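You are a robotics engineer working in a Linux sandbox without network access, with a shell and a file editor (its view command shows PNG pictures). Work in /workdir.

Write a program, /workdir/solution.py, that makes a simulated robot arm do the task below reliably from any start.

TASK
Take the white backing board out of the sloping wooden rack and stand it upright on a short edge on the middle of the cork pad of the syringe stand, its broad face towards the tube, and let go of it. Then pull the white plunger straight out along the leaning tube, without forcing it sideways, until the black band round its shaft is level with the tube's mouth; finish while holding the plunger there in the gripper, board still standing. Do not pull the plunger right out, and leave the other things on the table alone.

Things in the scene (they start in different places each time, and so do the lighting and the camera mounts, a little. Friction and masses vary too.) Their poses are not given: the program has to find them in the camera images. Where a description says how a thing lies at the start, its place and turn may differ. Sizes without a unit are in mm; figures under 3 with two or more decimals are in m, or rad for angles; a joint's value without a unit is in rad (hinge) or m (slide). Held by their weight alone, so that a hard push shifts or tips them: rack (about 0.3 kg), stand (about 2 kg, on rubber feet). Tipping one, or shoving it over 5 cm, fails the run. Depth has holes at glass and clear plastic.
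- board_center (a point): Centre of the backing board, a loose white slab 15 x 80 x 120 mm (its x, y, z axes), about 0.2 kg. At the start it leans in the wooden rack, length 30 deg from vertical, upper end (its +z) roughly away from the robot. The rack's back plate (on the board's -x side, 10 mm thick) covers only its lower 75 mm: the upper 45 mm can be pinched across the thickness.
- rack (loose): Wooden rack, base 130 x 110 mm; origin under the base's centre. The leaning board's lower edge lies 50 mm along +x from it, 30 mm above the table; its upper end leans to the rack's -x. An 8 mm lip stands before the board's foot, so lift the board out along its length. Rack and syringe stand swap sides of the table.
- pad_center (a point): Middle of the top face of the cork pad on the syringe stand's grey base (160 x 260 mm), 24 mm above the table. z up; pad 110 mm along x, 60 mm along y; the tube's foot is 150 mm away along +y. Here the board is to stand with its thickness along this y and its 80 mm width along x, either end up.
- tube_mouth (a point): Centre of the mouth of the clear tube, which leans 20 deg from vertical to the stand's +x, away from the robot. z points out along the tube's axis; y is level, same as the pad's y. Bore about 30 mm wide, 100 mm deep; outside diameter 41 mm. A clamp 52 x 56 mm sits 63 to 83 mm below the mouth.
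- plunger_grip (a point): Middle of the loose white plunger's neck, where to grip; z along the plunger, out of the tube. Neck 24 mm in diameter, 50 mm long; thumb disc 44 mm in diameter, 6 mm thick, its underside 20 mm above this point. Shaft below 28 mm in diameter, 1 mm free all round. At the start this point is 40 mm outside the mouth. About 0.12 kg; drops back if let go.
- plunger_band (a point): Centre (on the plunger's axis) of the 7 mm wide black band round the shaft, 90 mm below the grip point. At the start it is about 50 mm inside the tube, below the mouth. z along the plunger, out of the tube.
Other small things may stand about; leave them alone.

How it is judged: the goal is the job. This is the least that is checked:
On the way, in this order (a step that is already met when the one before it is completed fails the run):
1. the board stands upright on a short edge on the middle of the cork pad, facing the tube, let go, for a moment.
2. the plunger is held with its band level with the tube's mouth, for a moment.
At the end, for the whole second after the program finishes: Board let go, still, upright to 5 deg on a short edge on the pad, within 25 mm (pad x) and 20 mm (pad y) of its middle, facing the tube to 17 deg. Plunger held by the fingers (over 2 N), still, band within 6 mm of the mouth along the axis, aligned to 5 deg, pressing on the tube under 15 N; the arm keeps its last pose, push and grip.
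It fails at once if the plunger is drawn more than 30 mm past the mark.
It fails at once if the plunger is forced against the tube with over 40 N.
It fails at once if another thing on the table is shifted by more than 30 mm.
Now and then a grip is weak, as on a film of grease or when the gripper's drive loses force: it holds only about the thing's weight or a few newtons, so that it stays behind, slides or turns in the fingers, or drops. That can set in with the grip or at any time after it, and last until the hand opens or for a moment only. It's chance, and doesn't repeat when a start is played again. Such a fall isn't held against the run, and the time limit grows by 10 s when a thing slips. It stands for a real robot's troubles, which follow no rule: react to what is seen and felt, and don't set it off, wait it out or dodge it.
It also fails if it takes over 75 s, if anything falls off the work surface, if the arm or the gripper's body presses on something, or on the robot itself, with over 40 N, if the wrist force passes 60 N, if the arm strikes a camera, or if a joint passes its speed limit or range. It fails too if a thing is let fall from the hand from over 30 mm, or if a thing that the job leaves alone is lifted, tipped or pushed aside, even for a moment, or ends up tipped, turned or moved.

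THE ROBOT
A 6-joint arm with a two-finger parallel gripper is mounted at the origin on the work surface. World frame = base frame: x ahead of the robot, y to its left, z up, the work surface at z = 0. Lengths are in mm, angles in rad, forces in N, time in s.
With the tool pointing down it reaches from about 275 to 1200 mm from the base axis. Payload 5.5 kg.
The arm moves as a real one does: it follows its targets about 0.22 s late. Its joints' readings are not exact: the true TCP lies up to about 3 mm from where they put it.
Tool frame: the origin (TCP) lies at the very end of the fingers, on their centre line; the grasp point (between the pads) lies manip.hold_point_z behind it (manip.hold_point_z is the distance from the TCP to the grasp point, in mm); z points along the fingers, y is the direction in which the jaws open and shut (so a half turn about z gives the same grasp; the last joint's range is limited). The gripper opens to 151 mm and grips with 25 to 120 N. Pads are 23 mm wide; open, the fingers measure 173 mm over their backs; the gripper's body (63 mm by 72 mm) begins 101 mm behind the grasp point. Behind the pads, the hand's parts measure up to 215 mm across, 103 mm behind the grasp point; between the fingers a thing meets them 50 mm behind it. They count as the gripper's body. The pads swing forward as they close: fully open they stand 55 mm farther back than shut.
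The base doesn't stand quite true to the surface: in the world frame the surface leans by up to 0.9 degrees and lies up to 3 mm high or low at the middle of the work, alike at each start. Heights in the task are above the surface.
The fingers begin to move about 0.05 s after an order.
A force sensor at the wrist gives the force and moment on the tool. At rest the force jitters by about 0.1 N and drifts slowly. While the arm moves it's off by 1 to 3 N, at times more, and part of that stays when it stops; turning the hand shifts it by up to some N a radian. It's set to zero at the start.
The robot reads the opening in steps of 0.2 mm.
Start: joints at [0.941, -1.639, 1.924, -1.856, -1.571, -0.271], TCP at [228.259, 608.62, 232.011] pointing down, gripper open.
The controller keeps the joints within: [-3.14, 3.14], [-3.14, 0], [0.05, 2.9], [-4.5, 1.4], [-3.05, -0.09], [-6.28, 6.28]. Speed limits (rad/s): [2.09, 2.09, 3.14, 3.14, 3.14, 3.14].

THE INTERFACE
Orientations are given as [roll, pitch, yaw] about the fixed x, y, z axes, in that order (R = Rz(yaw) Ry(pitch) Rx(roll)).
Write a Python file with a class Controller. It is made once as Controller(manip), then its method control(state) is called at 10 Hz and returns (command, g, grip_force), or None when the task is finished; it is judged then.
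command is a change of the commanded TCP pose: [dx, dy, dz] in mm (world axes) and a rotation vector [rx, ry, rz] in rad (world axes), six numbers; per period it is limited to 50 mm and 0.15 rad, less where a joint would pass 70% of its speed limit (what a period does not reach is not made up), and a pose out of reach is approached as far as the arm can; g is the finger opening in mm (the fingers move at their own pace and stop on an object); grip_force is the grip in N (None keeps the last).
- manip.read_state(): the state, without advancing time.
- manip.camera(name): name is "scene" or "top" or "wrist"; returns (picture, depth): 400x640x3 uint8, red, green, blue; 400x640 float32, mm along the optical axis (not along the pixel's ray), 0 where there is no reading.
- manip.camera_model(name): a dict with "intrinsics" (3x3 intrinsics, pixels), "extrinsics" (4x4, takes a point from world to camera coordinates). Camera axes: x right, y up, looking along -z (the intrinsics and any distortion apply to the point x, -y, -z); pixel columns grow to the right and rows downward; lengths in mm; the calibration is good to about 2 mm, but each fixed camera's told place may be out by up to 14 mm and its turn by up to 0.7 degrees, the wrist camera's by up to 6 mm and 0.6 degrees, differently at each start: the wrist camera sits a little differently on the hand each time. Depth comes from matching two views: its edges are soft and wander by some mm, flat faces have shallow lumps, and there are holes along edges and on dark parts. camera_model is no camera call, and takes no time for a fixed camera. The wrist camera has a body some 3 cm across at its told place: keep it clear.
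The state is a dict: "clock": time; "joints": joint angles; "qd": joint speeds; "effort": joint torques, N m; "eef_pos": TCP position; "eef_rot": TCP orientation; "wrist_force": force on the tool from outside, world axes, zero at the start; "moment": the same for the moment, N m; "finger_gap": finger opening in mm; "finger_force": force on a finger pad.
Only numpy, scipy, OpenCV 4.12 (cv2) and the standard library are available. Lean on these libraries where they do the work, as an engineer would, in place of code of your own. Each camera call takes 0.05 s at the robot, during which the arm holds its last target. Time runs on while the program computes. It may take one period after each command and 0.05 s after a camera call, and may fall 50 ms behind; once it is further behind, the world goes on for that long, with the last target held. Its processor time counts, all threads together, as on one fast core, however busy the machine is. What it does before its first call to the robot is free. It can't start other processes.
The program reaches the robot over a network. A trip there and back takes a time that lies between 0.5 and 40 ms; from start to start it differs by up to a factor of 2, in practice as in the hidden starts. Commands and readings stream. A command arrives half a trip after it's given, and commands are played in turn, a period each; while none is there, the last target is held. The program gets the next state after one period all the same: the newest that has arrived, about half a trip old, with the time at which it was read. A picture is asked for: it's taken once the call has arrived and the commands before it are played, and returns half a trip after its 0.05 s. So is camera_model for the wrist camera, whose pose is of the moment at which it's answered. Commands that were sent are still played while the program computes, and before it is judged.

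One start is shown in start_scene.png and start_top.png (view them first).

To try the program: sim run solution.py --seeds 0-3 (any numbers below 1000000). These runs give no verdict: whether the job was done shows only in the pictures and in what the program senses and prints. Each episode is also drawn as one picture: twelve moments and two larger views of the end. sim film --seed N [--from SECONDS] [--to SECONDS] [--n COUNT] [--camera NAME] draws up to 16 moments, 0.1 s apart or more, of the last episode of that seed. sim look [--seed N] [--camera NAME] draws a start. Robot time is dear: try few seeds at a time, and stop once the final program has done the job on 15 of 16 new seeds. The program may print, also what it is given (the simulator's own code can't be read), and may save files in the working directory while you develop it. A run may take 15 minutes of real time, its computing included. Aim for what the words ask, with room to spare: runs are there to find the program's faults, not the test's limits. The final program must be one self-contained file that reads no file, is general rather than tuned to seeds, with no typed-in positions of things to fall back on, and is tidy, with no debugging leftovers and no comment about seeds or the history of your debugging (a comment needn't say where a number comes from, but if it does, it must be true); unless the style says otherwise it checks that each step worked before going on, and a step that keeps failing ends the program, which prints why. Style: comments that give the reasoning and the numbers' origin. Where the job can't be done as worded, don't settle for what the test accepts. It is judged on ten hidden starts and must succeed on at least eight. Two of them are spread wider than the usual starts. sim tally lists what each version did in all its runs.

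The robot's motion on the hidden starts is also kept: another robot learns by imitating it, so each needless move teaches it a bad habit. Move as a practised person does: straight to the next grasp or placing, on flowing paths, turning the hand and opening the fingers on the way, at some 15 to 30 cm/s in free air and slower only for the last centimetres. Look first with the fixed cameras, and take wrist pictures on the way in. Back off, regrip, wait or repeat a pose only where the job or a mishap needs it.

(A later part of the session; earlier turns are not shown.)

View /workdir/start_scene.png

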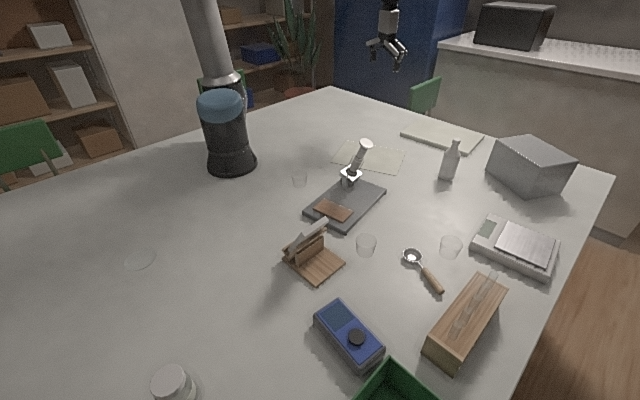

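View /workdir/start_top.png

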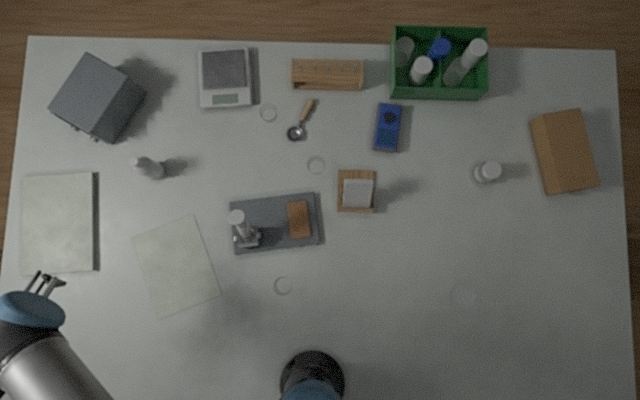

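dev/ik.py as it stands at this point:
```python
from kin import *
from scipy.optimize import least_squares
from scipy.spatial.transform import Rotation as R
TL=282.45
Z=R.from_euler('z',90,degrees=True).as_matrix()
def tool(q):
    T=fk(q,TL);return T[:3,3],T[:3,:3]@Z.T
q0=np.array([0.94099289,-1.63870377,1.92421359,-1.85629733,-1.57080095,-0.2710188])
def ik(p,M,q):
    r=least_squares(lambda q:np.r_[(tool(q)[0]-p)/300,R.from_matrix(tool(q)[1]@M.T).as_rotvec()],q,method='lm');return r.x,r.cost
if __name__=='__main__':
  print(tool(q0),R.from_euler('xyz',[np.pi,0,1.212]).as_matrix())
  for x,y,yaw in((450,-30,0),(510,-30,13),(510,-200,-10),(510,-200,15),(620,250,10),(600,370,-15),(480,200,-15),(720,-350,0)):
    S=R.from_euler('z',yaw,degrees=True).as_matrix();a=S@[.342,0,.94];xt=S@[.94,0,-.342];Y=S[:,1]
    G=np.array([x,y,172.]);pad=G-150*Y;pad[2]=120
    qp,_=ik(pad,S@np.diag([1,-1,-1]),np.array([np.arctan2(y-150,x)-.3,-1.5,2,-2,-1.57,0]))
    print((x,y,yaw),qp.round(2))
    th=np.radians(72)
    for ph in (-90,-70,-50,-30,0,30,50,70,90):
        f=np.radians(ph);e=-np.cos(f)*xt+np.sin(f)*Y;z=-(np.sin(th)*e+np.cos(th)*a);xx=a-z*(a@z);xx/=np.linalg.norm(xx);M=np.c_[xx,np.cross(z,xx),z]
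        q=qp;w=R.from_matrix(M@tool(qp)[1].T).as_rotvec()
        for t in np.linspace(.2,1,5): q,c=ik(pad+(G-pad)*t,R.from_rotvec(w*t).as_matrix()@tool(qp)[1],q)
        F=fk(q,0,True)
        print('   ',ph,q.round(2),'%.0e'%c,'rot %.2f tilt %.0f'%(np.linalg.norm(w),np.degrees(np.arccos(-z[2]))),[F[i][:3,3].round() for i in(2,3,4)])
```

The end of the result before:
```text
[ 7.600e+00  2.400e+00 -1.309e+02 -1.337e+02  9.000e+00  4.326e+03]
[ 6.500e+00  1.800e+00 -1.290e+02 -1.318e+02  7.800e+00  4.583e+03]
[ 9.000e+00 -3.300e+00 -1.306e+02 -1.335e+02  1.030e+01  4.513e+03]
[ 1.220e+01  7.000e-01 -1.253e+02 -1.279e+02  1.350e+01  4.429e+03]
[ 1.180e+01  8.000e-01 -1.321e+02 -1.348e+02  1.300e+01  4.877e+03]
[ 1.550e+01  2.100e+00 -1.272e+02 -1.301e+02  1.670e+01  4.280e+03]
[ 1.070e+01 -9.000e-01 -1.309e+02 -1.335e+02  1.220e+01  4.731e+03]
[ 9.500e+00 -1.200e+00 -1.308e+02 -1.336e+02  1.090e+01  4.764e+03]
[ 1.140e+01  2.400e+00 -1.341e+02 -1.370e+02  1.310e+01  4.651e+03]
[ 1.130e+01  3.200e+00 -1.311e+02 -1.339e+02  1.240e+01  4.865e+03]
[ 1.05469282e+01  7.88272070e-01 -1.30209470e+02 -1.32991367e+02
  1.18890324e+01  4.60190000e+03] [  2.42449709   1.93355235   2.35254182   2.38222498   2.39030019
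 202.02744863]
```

```bash
cd /workdir; cat > solution.py <<'E'
"""Stand the backing board on the cork pad, then draw the plunger out to its band.

The top camera finds the board and the stand to within some 25 mm. One wrist picture on the
way in to each grasp or placing brings that down to about 1 mm, and the wrist force settles
the contacts. Lengths are in mm; poses are 4 x 4 matrices in the world frame.

The job is written as generators that yield the next TCP target, one per control period.
"""
import itertools

import cv2
import numpy as np
from numpy.linalg import inv, norm
from scipy import ndimage
from scipy.optimize import least_squares
from scipy.spatial import cKDTree
from scipy.spatial.transform import Rotation

cv2.setNumThreads(1)        # processor time counts for all threads together

# ---- The things: sizes from the task unless said otherwise ---------------------------------
BOARD = np.array([7.5, 40.0, 60.0])     # half sizes
PAD = np.array([55.0, 30.0, 0.0])       # half sizes of its top face
PAD_HEIGHT = 24.0
TUBE_LEAN = 20.0                        # degrees
DISC_ON_STAND = (15.0, 150.0, 170.0)    # thumb disc's top from the pad; x, z measured by camera
NECK = 24.0
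PULL = 50.0                             # band 90 below a grip point that starts 40 outside

# ---- The robot -----------------------------------------------------------------------------
PERIOD = 0.1
# Link lengths of a UR10e, which reproduce the reported TCP; D6 includes the 282 mm hand.
D1, A2, A3, D4, D5, D6 = 180.7, 612.7, 571.55, 174.15, 119.85, 399.0
JOINT_SPEED = np.array([2.09, 2.09, 3.14, 3.14, 3.14, 3.14])
# Inside the controller's ranges, and clear of a folded elbow and of the wrist's singularities.
JOINT_LOW = np.array([-2.9, -2.6, 0.4, -4.2, -2.75, -5.9])
JOINT_HIGH = np.array([2.9, -0.3, 2.7, 1.1, -0.4, 5.9])
PAD_CENTRE = 18.0           # the grasp point lies this far behind the TCP

# ---- Choices -------------------------------------------------------------------------------
SPEED, ACCELERATION = 280.0, 700.0      # in free air; mm/s, mm/s^2
TURN_RADIUS = 250.0         # a radian counts as this much path, so the hand turns at 1.1 rad/s
GRIP = 30.0                 # N; ample for 2 N of weight, and gives way before the wrist limit
BUMP = 14.0                 # N; far above the sensor's 3 N error in motion, far below the limits
# Behind the pads the finger links are only 39 mm apart when shut on the neck, so the 44 mm
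# disc forbids a grasp along the axis. From 72 degrees off the axis the pads' upper edge clears
# the disc once their centre is 18 mm under it; 22 mm leaves room for the camera's error.
NECK_ANGLE, NECK_DEPTH = 72.0, 6.0 + 22.0       # the depth is taken from the disc's top
TRIES = 4


class Failure(Exception):
    """A step did not work; the message says why."""


# ==== Geometry ==============================================================================

def unit(v):
    return v / norm(v, axis=-1, keepdims=True)


def pose(position, rotation):
    T = np.eye(4)
    T[:3, :3], T[:3, 3] = rotation, position
    return T


def shift(x=0.0, y=0.0, z=0.0):
    return pose([x, y, z], np.eye(3))


def turn(axis, degrees):
    return pose([0, 0, 0], Rotation.from_euler(axis, degrees, degrees=True).as_matrix())


def frame(position, z, x):
    """The pose with the given z axis, and its x axis as near to x as can be."""
    z = unit(np.asarray(z, float))
    x = unit(x - z * (z @ x))
    return pose(position, np.c_[x, np.cross(z, x), z])


def apply(T, points):
    return points @ T[:3, :3].T + T[:3, 3]


def local(T, points):
    return (points - T[:3, 3]) @ T[:3, :3]


def rotation_between(A, B):
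    return Rotation.from_matrix(B[:3, :3] @ A[:3, :3].T).as_rotvec()


def distance(A, B):
    return norm(A[:3, 3] - B[:3, 3])


def grid(xs=(0,), ys=(0,), zs=(0,)):
    return np.array(list(itertools.product(xs, ys, zs)), float)


def tcp_pose(state):
    return pose(state["eef_pos"], Rotation.from_euler("xyz", state["eef_rot"]).as_matrix())


# ==== Arm, hand and paths ===================================================================

def solve_arm(poses):
    """Closed-form joints for a run of TCP poses, on the branch that the arm starts in (elbow
    up, joint 5 negative), and the places of the three wrist housings."""
    def dot(a, b):
        return (a * b).sum(1)

    x, y, z, tcp = (poses[:, :3, i] for i in range(4))
    wrist = tcp - D6 * z
    reach = np.hypot(wrist[:, 0], wrist[:, 1])
    q1 = np.arctan2(wrist[:, 1], wrist[:, 0]) - np.arcsin(np.minimum(D4 / reach, 1))
    ahead = np.c_[np.cos(q1), np.sin(q1), 0 * q1]
    side = np.c_[-np.sin(q1), np.cos(q1), 0 * q1]
    axis5 = unit(np.cross(z, side))
    joint5 = wrist - D5 * axis5
    r, h = dot(joint5, ahead), joint5[:, 2] - D1
    q3 = np.arccos(np.clip((r * r + h * h - A2 ** 2 - A3 ** 2) / (2 * A2 * A3), -1, 1))
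    q2 = -np.arctan2(h, r) - np.arctan2(A3 * np.sin(q3), A2 + A3 * np.cos(q3))
    q4 = (np.arctan2(-dot(axis5, ahead), -axis5[:, 2]) - q2 - q3 + 4.7) % (2 * np.pi) - 4.7
    q5 = -np.arccos(dot(z, side))
    q6 = np.unwrap(np.arctan2(-dot(axis5, y), dot(axis5, x)))
    return np.c_[q1, q2, q3, q4, q5, q6], np.stack([wrist, joint5, joint5 - D4 * side], 1)


def pad_setback(gap):
    """The pads swing on an arc: 55 mm back at 151 mm open makes its radius 79 mm."""
    return 79.0 - np.sqrt(79.0 ** 2 - (gap / 2) ** 2)


def hand_spheres(gap):
    """The hand as spheres (x, y, z, radius) in the tool frame, sized from pictures of it."""
    back, half = pad_setback(gap), gap / 2
    spheres = [(0, 0, -150, 48), (0, 0, -210, 52), (0, 0, -270, 52), (0, 0, -335, 55),
               (92, -12, -223, 30)]                                     # the last is the camera
    for s in (1, -1):
        spheres += [(x, s * (half + 5), -back - z, 5.5) for x in (-6.5, 6.5) for z in (5, 18, 31)]
        spheres += [(0, s * (half + 12), -back - 48, 14), (0, s * (half + 22), -back - 70, 22),
                    (0, s * (half / 2 + 24), -back / 2 - 105, 26)]
    return np.array(spheres, float)


def board_points(T):
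    return apply(T, grid(ys=np.linspace(-33, 33, 5), zs=np.linspace(-53, 53, 7)))


def bezier(poses, count):
    """Poses along a Bezier curve through position and quaternion space."""
    poses = np.array(poses)
    rows = np.c_[poses[:, :3, 3], Rotation.from_matrix(poses[:, :3, :3]).as_quat()]
    for before, row in zip(rows, rows[1:]):
        row[3:] *= 1 if row[3:] @ before[3:] >= 0 else -1
    rows, t = rows[:, None], np.linspace(0, 1, count)[:, None]
    while len(rows) > 1:
        rows = rows[:-1] * (1 - t) + rows[1:] * t
    path = np.tile(np.eye(4), (count, 1, 1))
    path[:, :3, 3], path[:, :3, :3] = rows[0, :, :3], Rotation.from_quat(rows[0, :, 3:]).as_matrix()
    return path


def line(A, B):
    return bezier([A, B], 24)


def schedule(pieces, start_speed=0.0, end_speed=45.0, creep=0.0):
    """One target per period along the joined pieces, within the speed, acceleration and joint
    limits. It slows to end_speed towards the end, and keeps to that for the last `creep` mm."""
    path = np.concatenate([pieces[0]] + [piece[1:] for piece in pieces[1:]])
    turns, moves = Rotation.from_matrix(path[:, :3, :3]), np.diff(path[:, :3, 3], axis=0)
    ds = np.maximum(norm(moves, axis=1), TURN_RADIUS * (turns[1:] * turns[:-1].inv()).magnitude())
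    ds = np.maximum(ds, 1e-4)
    left = ds.sum() - np.cumsum(ds)
    joint_time = (abs(np.diff(solve_arm(path)[0], axis=0)) / (0.55 * JOINT_SPEED)).max(1)
    v = np.minimum(end_speed + 2.5 * np.maximum(left - creep, 0), SPEED)
    v = np.r_[start_speed, np.minimum(v, ds / (joint_time + 1e-9))[:-1], 0.0]
    bend = 2 * norm(np.diff(moves / ds[:, None], axis=0), axis=1) / (ds[1:] + ds[:-1])
    v[1:-1] = np.minimum(v[1:-1], np.sqrt(ACCELERATION / np.clip(bend, 1e-9, 0.1)))
    for i in range(len(ds)):
        v[i + 1] = min(v[i + 1], np.sqrt(v[i] ** 2 + 2 * ACCELERATION * ds[i]))
    for i in reversed(range(len(ds))):
        v[i] = min(v[i], np.sqrt(v[i + 1] ** 2 + 2 * ACCELERATION * ds[i]))
    times = np.r_[0, np.cumsum(2 * ds / (v[1:] + v[:-1]))]
    ticks = np.linspace(0, times[-1], int(np.ceil(times[-1] / PERIOD)) + 1)[1:]
    steps = np.tile(np.eye(4), (len(ticks), 1, 1))
    steps[:, :3, 3] = make_interp_spline(times, path[:, :3, 3], k=1)(ticks)
    steps[:, :3, :3] = Slerp(times, turns)(ticks).as_matrix()
    return steps


# ==== Seeing ================================================================================

class View:
    """One picture as world points, with heights above the table and two colour classes."""

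    def __init__(self, picture, depth, intrinsics, camera, stride):
        v, u = np.mgrid[:depth.shape[0]:stride, :depth.shape[1]:stride]
        (fx, _, cx), (_, fy, cy) = intrinsics[:2]
        self.eye = camera[:3, 3]
        self.rays = np.dstack([(u - cx) / fx, (cy - v) / fy, -np.ones(u.shape)]) @ camera[:3, :3].T
        depth = depth[::stride, ::stride]
        self.valid = depth > 0
        self.points = self.eye + self.rays * depth[..., None]
        self.table = self.fit_table()
        self.height = (self.points - self.table[:3, 3]) @ self.table[:3, 2]
        hue, saturation, value = cv2.split(cv2.cvtColor(
            cv2.blur(picture, (3, 3))[::stride, ::stride].copy(), cv2.COLOR_RGB2HSV))
        # Measured saturations: cork and wood about 105, the white things under 30.
        self.brown = self.valid & (saturation > 60) & (hue < 28)
        self.white = self.valid & (saturation < 55) & (value > 40)

    def fit_table(self):
        """The table is most of what lies near z = 0; a shrinking band sheds the rest."""
        points = self.points[self.valid & (abs(self.points[..., 2]) < 35)]
        points = points[::max(1, len(points) // 3000)]
        A = np.c_[points[:, :2], np.ones(len(points))]
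        keep = points[:, 2] < np.median(points[:, 2]) + 12
        for band in (8, 5, 4, 4):
            plane = np.linalg.lstsq(A[keep], points[keep, 2], rcond=None)[0]
            keep = abs(points[:, 2] - A @ plane) < band
        middle = A[keep].mean(0)
        return frame([*middle[:2], middle @ plane], [-plane[0], -plane[1], 1], [1, 0, 0])


def blobs(mask, least):
    """The connected parts of a mask that have at least so many pixels, largest first."""
    labels, _ = ndimage.label(mask)
    sizes = np.bincount(labels.ravel())
    return [labels == i for i in np.argsort(-sizes) if i and sizes[i] >= least]


def thin(points, count):
    return points[np.linspace(0, len(points) - 1, min(count, len(points))).astype(int)]


def box_distance(points, eye, half):
    """Distance to those faces of a box that can be seen from the eye, all in the box's frame.
    Leaving out the hidden faces keeps a thin slab from fitting one thickness off."""
    outside = np.maximum(abs(points) - half, 0) ** 2
    faces = outside.sum(-1, keepdims=True) - outside + (points - np.sign(eye) * half) ** 2
    return np.sqrt(np.where(abs(eye) > half, faces, 1e6).min(-1))


def board_distance(points, eye):
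    return box_distance(points, eye, BOARD)


def pad_distance(points, eye):
    return box_distance(points, eye, PAD)


def plunger_distance(points, _eye):
    """Distance to the disc, neck and bare shaft, from the middle of the disc's top."""
    r, z = np.hypot(points[..., 0], points[..., 1]), points[..., 2]
    parts = [np.hypot(np.maximum(r - 22, 0), z)]
    for radius, low, high in ((22, -6, 0), (12, -56, -6), (14, -110, -56)):
        parts.append(np.hypot(r - radius, z - np.clip(z, low, high)))
    return np.min(parts, axis=0)


def fit(points, eye, surface, starts, doubt):
    """Fit a surface to points: take the best of the starting poses, then refine it. `doubt`
    says how far it may move (mm) and turn (degrees) about its own axes; 0 locks that freedom.
    Returns the pose, and the points that lie on the surface, in its frame."""
    starts, few = np.array(starts), thin(points, 150)
    inside = (np.r_[few, [eye]] - starts[:, None, :3, 3]) @ starts[:, :3, :3]
    start = starts[np.minimum(surface(inside[:, :-1], inside[:, -1:]), 8).sum(1).argmin()]
    doubt = np.r_[doubt[:3], np.radians(doubt[3:])]
    free, some = doubt > 0, thin(points, 600)

    def moved(x):
        change = np.zeros(6)
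        change[free] = x * doubt[free]
        return start @ pose(change[:3], Rotation.from_rotvec(change[3:]).as_matrix())

    def residuals(x):
        # Cauchy weighting, since soft depth edges trail stray points behind every outline.
        T = moved(x)
        misfit = surface(local(T, some), local(T, eye))
        return np.r_[np.sqrt(np.log1p((misfit / 1.5) ** 2)), 2 * x]

    T = moved(least_squares(residuals, np.zeros(free.sum()), max_nfev=25, xtol=1e-3, ftol=1e-4).x)
    inside = local(T, points)
    return T, inside[surface(inside, local(T, eye)) < 3]


def around(T, reach):
    """Starting poses 8 mm apart that cover `reach` each way about T."""
    steps = np.arange(-reach, reach + 1, 8)
    starts = np.tile(T, (len(steps) ** 3, 1, 1))
    starts[:, :3, 3] = apply(T, grid(steps, steps, steps))
    return starts


def spread(points):
    """Extent along each axis, strays left out."""
    return np.ptp(np.percentile(points, [1, 99], axis=0), axis=0) if len(points) else np.zeros(3)


def find_stand(top):
    """The pad's pose: a brown patch of the pad's size on a slab of the base's size."""
    flat, height = local(top.table, top.points)[..., :2].astype(np.float32), top.height
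    found = []
    for cork in blobs(top.brown & (abs(height - PAD_HEIGHT) < 7), 150):
        middle, sides, _ = cv2.minAreaRect(flat[cork])
        size_error = norm(np.sort(sides) - (60, 110))
        if size_error > 30:
            continue
        near = norm(flat - middle, axis=-1) < 240       # the base's far corners are 220 away
        slab = ndimage.binary_opening(top.valid & near & (height > 12) & (height < 33), np.ones((3, 3)))
        base = max(blobs(slab, 1), key=lambda part: (part & cork).sum())
        # The pad's long side lies across the base; the base itself tells which way the tube is.
        across = np.linalg.eigh(np.cov(flat[cork].T))[1][:, 1]
        along = np.array([-across[1], across[0]])
        offsets = (flat[base] - middle) @ along
        across *= np.sign(offsets.mean())
        if abs(offsets.mean()) > 35:                    # about 70 for the whole base
            pad = frame([*flat[cork].mean(0), PAD_HEIGHT], [0, 0, 1], [*across, 0])
            found.append((size_error, top.table @ pad))
    if not found:
        raise Failure("the top camera shows no cork pad on a stand")
    return min(found, key=lambda item: item[0])[1]


def find_racked_board(top):
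    """The board's pose: the white blob that best fits a slab leaning 30 degrees."""
    found = []
    for blob in blobs(top.white & (top.height > 45) & (top.height < 160), 250):
        points = local(top.table, top.points[blob])
        if not 120 < np.percentile(points[:, 2], 97) < 150 or spread(points).max() > 150:
            continue                                    # its upper edge is 134 mm high
        # The face rises towards the upper end; its centre is 30 + 60 cos 30 = 82 mm high.
        slope = np.linalg.lstsq(np.c_[points[:, :2], np.ones(len(points))], points[:, 2], rcond=None)[0]
        start = top.table @ frame([*points[:, :2].mean(0), 82], [0, 0, 1], [*-slope[:2], 0]) @ turn("y", -30)
        board, on = fit(top.points[blob], top.eye, board_distance, around(start, 16), (20, 20, 20, 0, 0, 20))
        share = len(on) / len(points)
        if share > 0.55 and spread(on)[1] > 60:
            # Keep only the heading and the place: the lean is known better than it is seen.
            board = inv(top.table) @ board
            found.append((share, top.table @ frame(board[:3, 3], [0, 0, 1], board[:3, 0]) @ turn("y", -30)))
    if not found:
        raise Failure("the top camera shows no board leaning in the rack")
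    return max(found, key=lambda item: item[0])[1]


def find_obstacles(top):
    """Points on all that stands on the table, the robot left out. Glass gives only a hole in
    the depth, so holes are filled in along their rays, up to a beaker's height."""
    solid = top.valid & (ndimage.minimum_filter(top.height, 2) > 8) & (top.height < 260)
    labels, _ = ndimage.label(~top.valid, np.ones((3, 3)))
    rays = top.rays[~top.valid & (np.bincount(labels.ravel())[labels] > 20)
                    & (ndimage.maximum_filter(np.where(top.valid, top.height, 0), 5) < 30)]
    up, above = top.table[:3, 2], local(top.table, top.eye)[2]
    points = np.vstack([top.points[solid]] + [top.eye + rays * ((h - above) / (rays @ up))[:, None]
                                              for h in (25, 55)])
    return points[np.hypot(points[:, 0], points[:, 1]) > 150]


def camera_offset(points):
    """How far the wrist camera's points (tool frame, hand fully open) are off, judged by the
    fingers. The pads' inner faces lie evenly about y = 0. The inner links show their fronts at
    x = 12.5, centred on z = -130.2 + 0.31 |y|: averages over many mountings of the camera."""
    x, y, z = points[points[:, 2] < -50].T
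    pads = (z > -85) & (z < -66)
    front = np.percentile(x[pads], 85)
    faces = pads & (x < front - 4)
    middle = np.mean([np.median(y[faces & (y * side > 0)]) for side in (1, -1)])
    out = abs(y - middle)
    links = (out > 25) & (out < 60) & (abs(x - front - 1) < 3) & (z > -135)
    return np.array([np.median(x[links]) - 12.5, middle, np.median((z - 0.31 * out)[links]) + 130.2])


# ==== The job ===============================================================================

class Controller:
    def __init__(self, manip):
        self.manip = manip
        self.script = self.job()
        self.state = self.target = None
        self.velocity = np.zeros(3)     # of the target
        self.gap = 151.0

    def control(self, state):
        self.state = state
        if self.target is None:
            self.target = tcp_pose(state)
        try:
            target = next(self.script)
        except StopIteration:
            return None
        except Failure as failure:
            print(f"Stopped: {failure}")
            return None
        move = target[:3, 3] - self.target[:3, 3]
        command = np.r_[move, rotation_between(self.target, target)]
        self.target, self.velocity = target, move / PERIOD
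        return command, self.gap, GRIP

    def job(self):
        self.survey()
        yield from self.retry("standing the board", self.stand_board, self.find_board_again)
        yield from self.retry("drawing the plunger", self.draw_plunger, self.return_plunger)
        print("Done: the board stands on the pad and the plunger is held at its band.")

    def retry(self, name, step, recover):
        for attempt in range(TRIES):
            try:
                if attempt:
                    yield from recover()
                yield from step()
                return
            except Failure as failure:
                print(f"{self.state['clock']:.1f} s, {name}: {failure}")
        raise Failure(f"{name} failed {TRIES} times")

    # ---- Looking ---------------------------------------------------------------------------

    def survey(self):
        """Find everything with the top camera, and calibrate the wrist camera on the fingers."""
        model = self.manip.camera_model("top")
        top = View(*self.manip.camera("top"), model["intrinsics"], inv(model["extrinsics"]), 1)
        model = self.manip.camera_model("wrist")
        wrist = View(*self.manip.camera("wrist"), model["intrinsics"], inv(model["extrinsics"]), 2)
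        self.intrinsics = model["intrinsics"]
        offset = camera_offset(local(self.target, wrist.points[wrist.valid]))
        self.mount = shift(*-offset) @ inv(self.target) @ inv(model["extrinsics"])
        self.scene_camera = inv(self.manip.camera_model("scene")["extrinsics"])[:3, 3]

        # Each camera's told turn is some 0.6 degrees out; their mean gives a truer vertical.
        self.up = unit(top.table[:3, 2] + wrist.table[:3, 2])
        self.table = frame(top.table[:3, 3], self.up, [1, 0, 0])
        pad, self.board = find_stand(top), find_racked_board(top)
        self.pad = frame(pad[:3, 3], self.up, pad[:3, 0])
        self.registered = False
        self.in_hand = self.plunger_rest = None

        # The board is no obstacle to itself, but it hides the rack's back plate, which is one.
        points = find_obstacles(top)
        points = points[(abs(local(self.board, points)) > BOARD + 12).any(1)]
        plate = apply(self.board, grid([-12.5], np.arange(-48, 49, 6), np.arange(-60, 16, 5)))
        self.obstacles = np.r_[points, plate]

    def register(self, board, view):
        """The top camera's error is much the same all over the work area, so the first close
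        look at the board also corrects everything else that camera found."""
        error = board[:3, 3] - self.board[:3, 3]
        self.obstacles = self.obstacles + error
        self.table = frame(view.table[:3, 3], self.up, [1, 0, 0])
        self.pad = shift(*error) @ self.pad
        self.pad = self.pad @ shift(z=PAD_HEIGHT - local(self.table, self.pad[:3, 3])[2])
        self.registered = True

    def snap(self):
        """Take a wrist picture without stopping. It shows the moment 0.05 s before the state
        that follows it, so the hand's pose is interpolated to then."""
        before = self.manip.read_state()
        picture, depth = self.manip.camera("wrist")
        after = self.manip.read_state()
        A, B = tcp_pose(before), tcp_pose(after)
        t = np.clip(1 - 0.05 / max(after["clock"] - before["clock"], 0.05), 0, 1)
        hand = pose((1 - t) * A[:3, 3] + t * B[:3, 3],
                    Rotation.from_rotvec(t * rotation_between(A, B)).as_matrix() @ A[:3, :3])
        return picture, depth, hand

    def develop(self, picture, depth, hand):
        view = View(picture, depth, self.intrinsics, hand @ self.mount, 2)
        view.hand = hand
        view.beyond_hand = (view.points - hand[:3, 3]) @ hand[:3, 2] > 3
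        return view

    def look(self):
        return self.develop(*self.snap())

    def new_white_points(self, view):
        """Mask of white points that stand above both the table and what was on it before."""
        mask = view.white & view.beyond_hand & (view.height > 7) & (view.height < 190)
        points = view.points[mask]
        tops = np.zeros((600, 600), np.float32)         # 5 mm cells, 1.5 m each way

        def cells(p):
            return tuple(np.clip(p[:, :2] / 5 + 300, 0, 599).astype(int).T)

        np.maximum.at(tops, cells(self.obstacles), local(self.table, self.obstacles)[:, 2].astype(np.float32))
        mask[mask] = view.height[mask] > cv2.dilate(tops, np.ones((3, 3)))[cells(points)] + 6
        return mask

    def see_board(self, view, guess, reach):
        """The loose board's pose, within `reach` of the guess."""
        points = view.points[self.new_white_points(view)]
        points = points[(abs(local(guess, points)) < BOARD + reach + 6).all(1)]
        if len(points) > 60:
            board, on = fit(points, view.eye, board_distance, around(guess, reach), (10, 10, 10, 2, 2, 4))
            if len(on) > 0.45 * len(points) and np.sort(spread(on))[2] > 55:
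                return board
        raise Failure("the board is not where it was expected")

    def see_held_board(self, view):
        """The held board's pose in the tool frame. Between flat pads it can only slide in their
        plane and turn about the jaws' axis."""
        points = local(view.hand, view.points[view.white & (view.height > 35)])
        points = points[(abs(points[:, 1]) < self.state["finger_gap"] / 2 - 1.5)
                        & (abs(points[:, 0]) < 95) & (points[:, 2] > -65) & (points[:, 2] < 130)]
        if len(points) > 60:
            pivot = shift(z=-PAD_CENTRE)
            starts = [pivot @ turn("y", angle) @ inv(pivot) @ shift(z=slide) @ self.in_hand
                      for angle in (0, -8, 8, -16, 16, -25, 25) for slide in (0, 5, 10, 15, 20, 25, 30)]
            jaws = abs(self.in_hand[1, :3]) > 0.5
            board, on = fit(points, self.mount[:3, 3], board_distance, starts, np.r_[10 * ~jaws, 10 * jaws])
            if len(on) > 0.4 * len(points):
                return board
        raise Failure("the board is not seen in the hand")

    def see_pad(self, view):
        """Refine the pad's pose if enough of it shows past the hand and the board."""
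        points = view.points[view.brown]
        points = points[(abs(local(self.pad, points)) < PAD + (25, 25, 9)).all(1)]
        if len(points) > 200:
            pad, on = fit(points, view.eye, pad_distance, around(self.pad, 16), (10, 10, 10, 0, 0, 4))
            if (spread(on)[:2] > (85, 50)).all():
                self.pad = pad

    def see_plunger(self, view, guess, reach):
        """The pose of the thumb disc's top, within `reach` of the guess."""
        near = local(guess, view.points[view.white])
        keep = (np.hypot(near[:, 0], near[:, 1]) < 26 + reach) & (near[:, 2] > -45 - reach) & (near[:, 2] < 5 + reach)
        points = view.points[view.white][keep]
        held = local(view.hand, points)
        points = points[(held[:, 2] > 3) | (held[:, 0] > 15) & (held[:, 2] > -55)]      # not the fingers
        if len(points) > 60:
            disc, on = fit(points, view.eye, plunger_distance, around(guess, reach), (10, 10, 10, 0, 0, 0))
            if len(on) > 0.5 * len(points) and (spread(on[on[:, 2] > -3])[:2] > 30).all():
                return disc
        raise Failure("the plunger is not where it was expected")

    # ---- Planning --------------------------------------------------------------------------

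    def arm_can(self, path):
        """Whether the joints stay in their ranges, and the wrist away from the scene camera
        (housings reach about 80 mm from their joints), the table and the arm's own base."""
        joints, housings = solve_arm(np.concatenate([[self.target], path]))
        joints[:, 5] += 2 * np.pi * np.round((self.state["joints"][5] - joints[0, 5]) / (2 * np.pi))
        joints, housings = joints[1:], housings[1:]
        return bool(((joints > JOINT_LOW) & (joints < JOINT_HIGH)).all()
                    and norm(housings - self.scene_camera, axis=-1).min() > 160
                    and housings[..., 2].min() > 230 and norm(housings[:, 0, :2], axis=1).min() > 250)

    def clearance(self, path, spheres, tree):
        """For each pose, the room between the spheres and the table or the points in the tree."""
        centres = spheres[:, :3] @ path[:, :3, :3].transpose(0, 2, 1) + path[:, None, :3, 3]
        room = np.minimum(tree.query(centres, distance_upper_bound=100)[0], local(self.table, centres)[..., 2])
        return (room - spheres[:, 3]).min(1)

    def route(self, leave, enter, goal, spheres, tree, margin):
        """The lowest flowing path: straight out to `leave`, one arc, then straight in from
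        `enter` to the goal. Close to the straight parts, less of the margin is asked for."""
        def heading(A, B):
            return unit(B[:3, 3] - A[:3, 3]) if distance(A, B) > 1 else np.zeros(3)

        across = (enter[:3, 3] - leave[:3, 3]) * (1, 1, 0)
        handle = min(25 + 0.1 * distance(leave, enter), 70)
        first = shift(*handle * heading(self.target, leave)) @ leave
        last = shift(*-handle * heading(enter, goal)) @ enter
        rises = sorted(itertools.product((0, 50, 110, 190, 300), repeat=2), key=lambda r: np.hypot(*r))
        for out, back in rises:
            controls = [leave, first, shift(*0.15 * across + (0, 0, out)) @ first,
                        shift(*-0.15 * across + (0, 0, back)) @ last, last, enter]
            arc = bezier(controls, 31)
            from_ends = np.minimum(norm(arc[:, :3, 3] - leave[:3, 3], axis=1), norm(arc[:, :3, 3] - enter[:3, 3], axis=1))
            asked = np.minimum(margin, 0.3 * from_ends - 5)
            if self.arm_can(arc[2:]) and (self.clearance(arc, spheres, tree) > asked).all():
                pieces = [bezier(controls, 81), line(enter, goal)]
                return ([line(self.target, leave)] if distance(self.target, leave) > 1 else []) + pieces
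        return None

    def disc_guess(self):
        return self.pad @ shift(*DISC_ON_STAND) @ turn("y", TUBE_LEAN)

    def neck_grasps(self):
        """Grasps of the neck from the side, in the disc's frame, with the camera uppermost. The
        best come first: from near the robot's side, where the hand tilts least, but far enough
        round that the elbow is not folded up."""
        disc, ranked = self.disc_guess(), []
        for bearing in range(-90, 91, 15):
            grasp = (shift(z=-NECK_DEPTH) @ turn("z", bearing) @ turn("y", -NECK_ANGLE)
                     @ turn("x", 180) @ shift(z=PAD_CENTRE + pad_setback(NECK)))
            poses = np.array([disc @ grasp @ shift(z=-90), disc @ grasp, disc @ shift(z=PULL + 10) @ grasp])
            if self.arm_can(poses):
                joints = solve_arm(poses)[0]
                strain = max(joints[:, 2].max() - 2.35, 0) + max(abs(joints[:, 4] + np.pi / 2).max() - 0.8, 0)
                ranked.append((abs(bearing) / 90 + 3 * strain, grasp))
        if not ranked:
            raise Failure("the plunger's neck is out of reach")
        return [grasp for _, grasp in sorted(ranked, key=lambda item: item[0])]

    def board_grasps(self, tree):
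        """Yield (grasp, standing, width): the hand's pose on the board, the board's pose on the
        pad and the size between the pads, best first. The plain choice is a pinch of the upper
        end, along the length. A fallen board may need a slanted pinch or, lying flat, a grasp
        across its width, slanted so that the hand is above it both lying and standing."""
        shapes = []
        for slant in (0, -25, 25, -45, 45, -60, 60):
            # The pads' centre is 15 mm inside the edge: their tips stop 12 mm short of the rack.
            edge = 1 / max(np.cos(np.radians(slant)) / BOARD[2], abs(np.sin(np.radians(slant))) / BOARD[1])
            shapes.append((abs(slant) / 10, 15.0, turn("x", slant) @ shift(z=edge - 15 - PAD_CENTRE) @ turn("z", 90)))
        for side, slant, along in itertools.product((1, -1), (50, 60), (25, 40, 5)):
            # The pads' lowest corner stops 3 mm above the board's underside.
            tip = 3 + 11.5 * np.cos(np.radians(slant)) - BOARD[0]
            shapes.append((8 + abs(along - 25) / 10 + (slant - 50) / 10, 80.0,
                           shift(side * tip, 0, along - 10) @ turn("y", side * slant) @ shift(z=-pad_setback(80))))
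        neck, ranked = self.disc_guess() @ self.neck_grasps()[0], []
        for (cost, width, shape), end, roll, facing in itertools.product(shapes, (0, 180), (0, 180), (-90, 90)):
            upended = turn("y", end)
            grasp = upended @ shape @ turn("z", roll) @ turn("x", 180)
            pick = self.board @ grasp
            if pick[2, 2] < -0.55:                      # within 57 degrees of pointing down
                standing = shift(z=BOARD[2]) @ turn("z", facing) @ inv(upended)
                place = self.pad @ standing @ grasp
                cost += sum(norm(rotation_between(A, B)) for A, B in ((self.target, pick), (pick, place), (place, neck)))
                ranked.append((cost, grasp, standing, width))
        for _, grasp, standing, width in sorted(ranked, key=lambda item: item[0]):
            pick, place = self.board @ grasp, self.pad @ standing @ grasp
            picking = bezier([pick @ shift(z=-70), pick], 5)
            placing = bezier([shift(z=70) @ place, place], 3)
            spheres = np.r_[hand_spheres(width), hand_spheres(width + 30)]
            if (self.arm_can(np.r_[picking, placing]) and self.clearance(picking, spheres, tree).min() > 0.5
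                    and self.clearance(placing, spheres, tree).min() > 12):
                yield grasp, standing, width

    # ---- Moving ----------------------------------------------------------------------------

    def force(self):
        return np.array(self.state["wrist_force"])

    def follow(self, steps, holding=0.0):
        """Play targets; stop on a bump, or when the fingers shut on nothing."""
        calm = self.force()
        for step in steps:
            yield step
            if norm(self.force() - calm) > BUMP:
                yield shift(*3 * unit(self.force() - calm)) @ tcp_pose(self.state)
                raise Failure("the hand bumped into something")
            if self.state["finger_gap"] < holding - 5:
                raise Failure("it slipped out of the fingers")

    def follow_and_look(self, steps, index, holding=0.0):
        """Play the targets before the index, and return a wrist view. One more target is sent
        before the picture is worked on, so that the arm keeps moving meanwhile."""
        yield from self.follow(steps[:index], holding)
        shot = self.snap()
        yield from self.follow(steps[index:index + 1], holding)
        return self.develop(*shot)

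    @staticmethod
    def last_step_beyond(steps, length):
        """Index of the last target that is farther than this from the final one."""
        far = np.flatnonzero(norm(steps[:, :3, 3] - steps[-1, :3, 3], axis=1) > length)
        return far[-1] if len(far) else 0

    def steer_in(self, enter, goal, **pace):
        """Targets that bend from the present motion onto a corrected straight way in."""
        handle, speed = distance(self.target, enter) / 3, norm(self.velocity)
        first = shift(*handle * self.velocity / max(speed, 1)) @ self.target
        last = shift(*handle * unit(enter[:3, 3] - goal[:3, 3])) @ enter
        return schedule([bezier([self.target, first, last, enter], 25), line(enter, goal)], speed, **pace)

    def pause(self, periods):
        for _ in range(periods):
            yield self.target

    def close_on(self, width):
        """Shut the fingers as the arm arrives, and check that they stop on the right width."""
        yield self.target
        self.gap = 0.0
        for tick in range(15):
            last = self.state["finger_gap"]
            yield self.target
            if tick > 1 and abs(self.state["finger_gap"] - last) < 0.7:
                break
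        if abs(self.state["finger_gap"] - width) > 3:
            raise Failure(f"the fingers stopped at {self.state['finger_gap']:.0f} mm, not {width:.0f}")

    def let_go(self, width):
        """Open by 30 mm, and wait only until the pads are clear."""
        self.gap = width + 30
        for _ in range(10):
            yield self.target
            if self.state["finger_gap"] > width + 6:
                return
        raise Failure("the fingers do not open")

    # ---- The board -------------------------------------------------------------------------

    def stand_board(self):
        tree = cKDTree(self.obstacles)
        standing, width = yield from self.pick_board(tree)
        yield from self.place_board(standing, width)
        yield from self.leave_board(standing)

    def pick_board(self, tree):
        with_board = cKDTree(np.r_[self.obstacles, board_points(self.board)])
        for grasp, standing, width in self.board_grasps(tree):
            pick = self.board @ grasp
            path = self.route(self.target, pick @ shift(z=-70), pick, hand_spheres(width + 35), with_board, 40)
            if path:
                break
        else:
            raise Failure("there is no free grasp of the board")
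        self.gap = width + 35
        # The look comes early enough to correct 25 mm before the fingers reach the board.
        steps = schedule(path)
        view = yield from self.follow_and_look(steps, self.last_step_beyond(steps, 90))
        board = self.see_board(view, self.board, 24)
        if not self.registered:
            self.register(board, view)
        self.board, pick = board, board @ grasp
        yield from self.follow(self.steer_in(pick @ shift(z=-35), pick))
        self.in_hand = inv(grasp)
        yield from self.close_on(width)
        return standing, width

    def place_board(self, standing, width):
        def placing(height):
            return self.pad @ shift(z=height) @ standing @ inv(self.in_hand)

        # Out along its length, which clears the rack's lip; a board that lies goes straight up.
        length = self.board[:3, 2] * np.sign(self.board[2, 2])
        leave = shift(*30 * (length if length[2] > 0.7 else self.up)) @ self.target
        spheres = np.r_[hand_spheres(width), np.c_[board_points(self.in_hand), np.full(35, 10.0)]]
        path = self.route(leave, placing(60), placing(0), spheres, cKDTree(self.obstacles), 25)
        if not path:
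            raise Failure("there is no free way to the pad")
        steps = schedule(path)
        view = yield from self.follow_and_look(steps, self.last_step_beyond(steps, 65), width)
        self.see_pad(view)
        self.in_hand = self.see_held_board(view)

        # Aim 4 mm into the pad, and creep from 3 mm above it until it pushes back.
        calm = self.force()
        for step in self.steer_in(placing(20), placing(-4), end_speed=15.0, creep=7.0):
            yield from self.follow([step], width)
            if (self.force() - calm) @ self.up > 4:
                break
        else:
            for _ in range(3):
                yield self.target
                if (self.force() - calm) @ self.up > 4:
                    break
        self.target_back = None
        yield tcp_pose(self.state)
        self.board = self.pad @ standing
        self.in_hand = None
        yield from self.let_go(width)

    def leave_board(self, standing):
        """Set off for the plunger, and check on the way that the board stays standing."""
        self.plan_neck_approach(self.target @ shift(z=-45))
        index = np.argmax(norm(self.onward[:, :3, 3] - self.target[:3, 3], axis=1) > 95)
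        view = yield from self.follow_and_look(self.onward, index)
        self.onward = self.onward[index + 1:]
        self.board = self.see_board(view, self.board, 8)
        error = inv(self.pad @ standing) @ self.board
        lean = np.degrees(np.arccos(min(abs(self.board[:3, 2] @ self.up), 1)))
        if lean > 4 or norm(error[:3, 3]) > 12 or np.degrees(norm(rotation_between(np.eye(4), error))) > 9:
            raise Failure("the board does not stand properly on the pad")

    def find_board_again(self):
        yield self.target
        raise Failure("todo")

    # ---- The plunger -----------------------------------------------------------------------

    def plan_neck_approach(self, leave):
        disc = self.disc_guess()
        points = np.r_[self.obstacles, board_points(self.board)]
        others = points[norm(local(disc, points)[:, :2], axis=1) > 45]
        spheres, tree, others = hand_spheres(55), cKDTree(points), cKDTree(others)
        for grasp in self.neck_grasps():
            goal = disc @ grasp
            enter = goal @ shift(z=-70)
            if self.clearance(bezier([enter, goal], 4), spheres, others).min() > 20:
                path = self.route(leave, enter, goal, spheres, tree, 25)
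                if path:
                    self.neck_grasp, self.onward = grasp, schedule(path)
                    return
        raise Failure("there is no free way to the plunger's neck")

    def draw_plunger(self):
        self.gap = 55.0
        view = yield from self.follow_and_look(self.onward, self.last_step_beyond(self.onward, 70))
        disc = self.see_plunger(view, self.disc_guess(), 16)
        if self.plunger_rest is None:
            self.plunger_rest = disc
        goal = disc @ self.neck_grasp
        yield from self.follow(self.steer_in(goal @ shift(z=-35), goal))
        yield self.target
        calm = self.force()
        yield from self.close_on(NECK)
        axis = disc[:3, 2]
        yield from self.slide(axis, PULL, calm)
        yield from self.pause(3)
        view = self.look()
        now = self.see_plunger(view, disc @ shift(z=PULL), 8)
        print("pulled", local(self.plunger_rest, now[:3, 3]))

    def slide(self, axis, length, calm):
        """Move along the tube, giving way to any sideways force beyond the sensor's error."""
        start, give = self.target, np.zeros(3)
        for step in schedule([line(start, shift(*length * axis) @ start)], end_speed=25.0):
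            side = self.force() - calm
            side -= axis * (side @ axis)
            give += side * max(1 - 3 / max(norm(side), 1e-9), 0) * 0.02
            yield shift(*give) @ step

    def return_plunger(self):
        yield self.target
        raise Failure("todo")
E
sed -i 's/^from scipy.optimize/from scipy.interpolate import make_interp_spline\nfrom scipy.optimize/; s/import Rotation$/import Rotation, Slerp/' solution.py
cat > dev/off.py <<'E'
import sys,pickle,time;sys.path.insert(0,'/workdir')
from solution import *
import solution
class M:
    def __init__(s,d):s.d=d
    def camera(s,n):return s.d[n][:2]
    def camera_model(s,n):return s.d[n][2]
np.set_printoptions(suppress=True,precision=1,linewidth=150)
def load(i):
    d=pickle.load(open(f'/workdir/data/s{i}.pkl','rb'));c=Controller(M(d));c.state=d['state'];c.target=tcp_pose(c.state);c.survey();return c
if __name__=='__main__':
  for i in range(10):
    t=time.process_time();c=load(i);t1=time.process_time()
    g=c.pick_board(cKDTree(c.obstacles));next(g);L=g.gi_frame.f_locals;t2=time.process_time()
    print(i,c.pad[:3,3],np.degrees(np.arctan2(c.pad[1,0],c.pad[0,0])).round(1),c.board[:3,3],np.degrees(np.arctan2(-c.board[1,0],-c.board[0,0])).round(1),len(c.obstacles),round(t1-t,2),round(t2-t1,2),len(L['steps']),L['steps'][:,2,3].max().round(),L['grasp'][:3,2],L['grasp'][:3,0])
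    c.target=L['pick'];c.in_hand=inv(L['grasp']);c.state=dict(c.state,finger_gap=15);g=c.place_board(L['standing'],15);next(g);K=g.gi_frame.f_locals;t3=time.process_time()
    c.target=K['steps'][-1];c.board=c.pad@L['standing'];c.plan_neck_approach(c.target@shift(z=-45));t4=time.process_time()
    print('    ',len(K['steps']),K['steps'][:,2,3].max().round(),round(t3-t2,2),K['steps'][-1,:3,0],len(c.onward),c.onward[:,2,3].max().round(),round(t4-t3,2),c.onward[-1,:3,2],solve_arm(c.onward)[0][-1])
E
OMP_NUM_THREADS=1 python3 dev/off.py
```

```text
0 [641.7  99.3  27.7] 7.7 [ 448.2 -259.6   89.5] -45.8 42411 0.12 0.05 44 232.0 [-0.   0.4 -0.9] [-0.  -0.9 -0.4]
     29 226.0 0.02 [ 0.9  0.1 -0.4] 28 218.0 0.03 [ 0.8 -0.1 -0.6] [ 0.3 -1.5  2.5 -3.4 -2.   0.2]
1 [574.8 230.   32.1] -16.1 [ 599.3 -259.7   92.6] 1.0 42128 0.12 0.06 45 248.0 [-0.8  0.  -0.6] [-0.6  0.   0.8]
     32 237.0 0.07 [0.2 0.6 0.8] 31 231.0 0.03 [ 0.8  0.  -0.6] [ 0.5 -1.5  2.5 -3.4 -1.9  0.4]
2 [ 503.9 -356.1   18.5] -2.1 [608.2 132.4  72.8] -10.0 41133 0.08 0.04 37 232.0 [-0.  -0.4 -0.9] [-0.  -0.9  0.4]
     34 329.0 0.24 [ 0.9 -0.   0.4] 23 201.0 0.03 [ 0.5  0.6 -0.5] [-1.3 -1.6  2.3 -1.5 -0.8 -2.2]
3 [642.4 127.4   7.4] 13.5 [ 593.4 -119.3   66.7] 29.5 40830 0.11 0.04 43 232.0 [-0.  -0.4 -0.9] [-0.  -0.9  0.4]
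     31 241.0 0.15 [0.9 0.2 0.4] 24 196.0 0.03 [ 0.8 -0.3 -0.6] [ 0.5 -1.4  2.4 -3.3 -2.3  0.4]
4 [625.5 104.9  27.5] -5.8 [ 475.5 -236.6   91.1] -19.5 41657 0.09 0.04 44 232.0 [-0.  0. -1.] [-0. -1.  0.]
     28 246.0 0.07 [ 1.  -0.1 -0. ] 24 217.0 0.03 [ 0.8 -0.1 -0.6] [ 0.3 -1.5  2.5 -3.4 -1.9  0.2]
5 [ 463.  -302.2   25.1] -14.1 [398.4 188.8  75.7] 7.1 42156 0.1 0.04 26 232.0 [-0.   0.4 -0.9] [-0.  -0.9 -0.4]
     35 312.0 0.18 [ 0.9 -0.2 -0.4] 28 211.0 0.04 [ 0.8  0.3 -0.6] [-1.4 -2.1  2.6 -1.8 -0.7 -1.7]
6 [ 567.7 -243.2   24.8] 10.6 [544.2 182.   74.1] -17.0 41827 0.1 0.06 29 232.0 [-0.8  0.  -0.6] [-0.6  0.   0.8]
     36 308.0 0.21 [-0.1  0.6  0.8] 24 204.0 0.03 [ 0.4  0.7 -0.5] [-1.1 -1.6  2.3 -1.5 -0.8 -2.2]
7 [614.2  38.   31.5] -3.8 [ 528.2 -162.1   88.4] 4.6 42422 0.1 0.05 39 232.0 [-0.   0.4 -0.9] [-0.  -0.9 -0.4]
     29 251.0 0.14 [ 0.9 -0.1 -0.4] 28 221.0 0.03 [ 0.7 -0.3 -0.6] [ 0.3 -1.5  2.5 -3.3 -2.1  0.4]
8 [ 562.  -184.1   30.3] 13.1 [517.1 188.   78.5] -3.1 41777 0.1 0.04 31 232.0 [-0.  0. -1.] [-0. -1.  0.]
     30 328.0 0.2 [ 1.   0.2 -0. ] 26 213.0 0.03 [ 0.4  0.8 -0.5] [-1.  -1.7  2.3 -1.5 -0.8 -2.2]
9 [ 486.  -355.7   33.7] -9.6 [640.5 257.5  80.3] -41.6 41214 0.09 0.04 34 232.0 [-0.  0. -1.] [-0. -1.  0.]
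     39 370.0 0.28 [ 1.  -0.2 -0. ] 25 220.0 0.03 [ 0.7  0.4 -0.6] [-1.4 -1.9  2.5 -1.8 -0.7 -1.8]
```

```bash
cd /workdir; python3 - <<'E'
s=open('solution.py').read()
s=s.replace('''    solid = top.valid & (ndimage.minimum_filter(top.height, 2) > 8) & (top.height < 260)
''','''    height = np.where(top.valid, top.height, 0)
    solid = (ndimage.minimum_filter(height, 2) > 8) & (height < 260)
''').replace("np.where(top.valid, top.height, 0), 5) < 30","height, 5) < 30")
s=s.replace('''    return points[np.hypot(points[:, 0], points[:, 1]) > 150]
''','''    return sparse(points[np.hypot(points[:, 0], points[:, 1]) > 150])
''')
s=s.replace('''def box_distance(''','''def sparse(points):
    """One point per 6 mm cube."""
    return points[np.unique(np.floor(points / 6) @ (1, 1e3, 1e6), return_index=True)[1]]


def box_distance(''')
s=s.replace('''        # The board is no obstacle to itself, but it hides the rack's back plate, which is one.
        points = find_obstacles(top)
        points = points[(abs(local(self.board, points)) > BOARD + 12).any(1)]
''','''        # The board is no obstacle to itself, nor are the stray points that its soft edges trail
        # behind its free upper end; but it hides the rack's back plate, which is one.
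        points = find_obstacles(top)
        near = local(self.board, points)
        points = points[(abs(near) > BOARD + 12).any(1) & (abs(near - (0, 0, 55)) > (70, 60, 45)).any(1)]
''')
s=s.replace("distance_upper_bound=100","distance_upper_bound=95")
s=s.replace("cKDTree(","nearest(").replace("def bezier(",'''def nearest(points):
    return cKDTree(points, balanced_tree=False)


def bezier(''')
s=s.replace('''        room = np.minimum(tree.query(centres, distance_upper_bound=95)[0], local(self.table, centres)[..., 2])
''','''        room = local(self.table, centres)[..., 2]
        for radius in np.unique(spheres[:, 3]):         # searching no farther than matters is quick
            same = spheres[:, 3] == radius
            room[:, same] = np.minimum(room[:, same], tree.query(centres[:, same], distance_upper_bound=radius + 41)[0])
''')
open('solution.py','w').write(s)
E
OMP_NUM_THREADS=1 python3 dev/off.py
```

```text
0 [641.7  99.3  27.7] 7.7 [ 448.2 -259.6   89.5] -45.8 20015 0.11 0.03 46 232.0 [-0.  0. -1.] [-0. -1.  0.]
     30 223.0 0.01 [ 1.   0.1 -0. ] 25 217.0 0.01 [ 0.7 -0.4 -0.6] [ 0.5 -1.4  2.4 -3.2 -2.3  0.5]
1 [574.8 230.   32.1] -16.1 [ 599.3 -259.7   92.6] 1.0 20378 0.1 0.04 48 364.0 [-0.  0. -1.] [-0. -1.  0.]
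     33 256.0 0.02 [ 1.  -0.3 -0. ] 24 222.0 0.01 [ 0.8 -0.2 -0.6] [ 0.6 -1.4  2.3 -3.1 -2.2  0.7]
2 [ 503.9 -356.1   18.5] -2.1 [608.2 132.4  72.8] -10.0 19986 0.07 0.03 35 232.0 [-0.  0. -1.] [-0. -1.  0.]
     35 325.0 0.06 [ 1. -0. -0.] 26 201.0 0.01 [ 0.5  0.6 -0.5] [-1.3 -1.6  2.3 -1.5 -0.8 -2.2]
3 [642.4 127.4   7.4] 13.5 [ 593.4 -119.3   66.7] 29.5 20064 0.09 0.03 40 232.0 [-0.  0. -1.] [-0. -1.  0.]
     31 237.0 0.05 [ 1.   0.2 -0. ] 25 196.0 0.02 [ 0.8 -0.3 -0.6] [ 0.5 -1.4  2.4 -3.3 -2.3  0.4]
4 [625.5 104.9  27.5] -5.8 [ 475.5 -236.6   91.1] -19.5 20129 0.1 0.03 44 232.0 [-0.  0. -1.] [-0. -1.  0.]
     28 246.0 0.02 [ 1.  -0.1 -0. ] 24 217.0 0.01 [ 0.7 -0.3 -0.6] [ 0.5 -1.4  2.4 -3.2 -2.2  0.5]
5 [ 463.  -302.2   25.1] -14.1 [398.4 188.8  75.7] 7.1 19874 0.1 0.03 29 232.0 [-0.  0. -1.] [-0. -1.  0.]
     36 331.0 0.05 [ 1.  -0.2 -0. ] 27 202.0 0.01 [ 0.5  0.7 -0.5] [-1.3 -1.6  2.3 -1.4 -0.8 -2.2]
6 [ 567.7 -243.2   24.8] 10.6 [544.2 182.   74.1] -17.0 19926 0.1 0.03 33 232.0 [-0.  0. -1.] [-0. -1.  0.]
     32 327.0 0.04 [ 1.   0.2 -0. ] 26 207.0 0.01 [ 0.4  0.7 -0.5] [-1.1 -1.6  2.3 -1.5 -0.8 -2.2]
7 [614.2  38.   31.5] -3.8 [ 528.2 -162.1   88.4] 4.6 20072 0.1 0.03 42 232.0 [-0.  0. -1.] [-0. -1.  0.]
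     30 249.0 0.04 [ 1.  -0.1 -0. ] 24 221.0 0.02 [ 0.7 -0.3 -0.6] [ 0.3 -1.5  2.5 -3.3 -2.1  0.4]
8 [ 562.  -184.1   30.3] 13.1 [517.1 188.   78.5] -3.1 19984 0.1 0.03 31 232.0 [-0.  0. -1.] [-0. -1.  0.]
     30 328.0 0.07 [ 1.   0.2 -0. ] 26 213.0 0.01 [ 0.4  0.8 -0.5] [-1.  -1.7  2.3 -1.5 -0.8 -2.2]
9 [ 486.  -355.7   33.7] -9.6 [640.5 257.5  80.3] -41.6 19887 0.09 0.03 34 232.0 [-0.  0. -1.] [-0. -1.  0.]
     39 370.0 0.07 [ 1.  -0.2 -0. ] 25 220.0 0.02 [ 0.7  0.4 -0.6] [-1.4 -1.9  2.5 -1.8 -0.7 -1.8]
```

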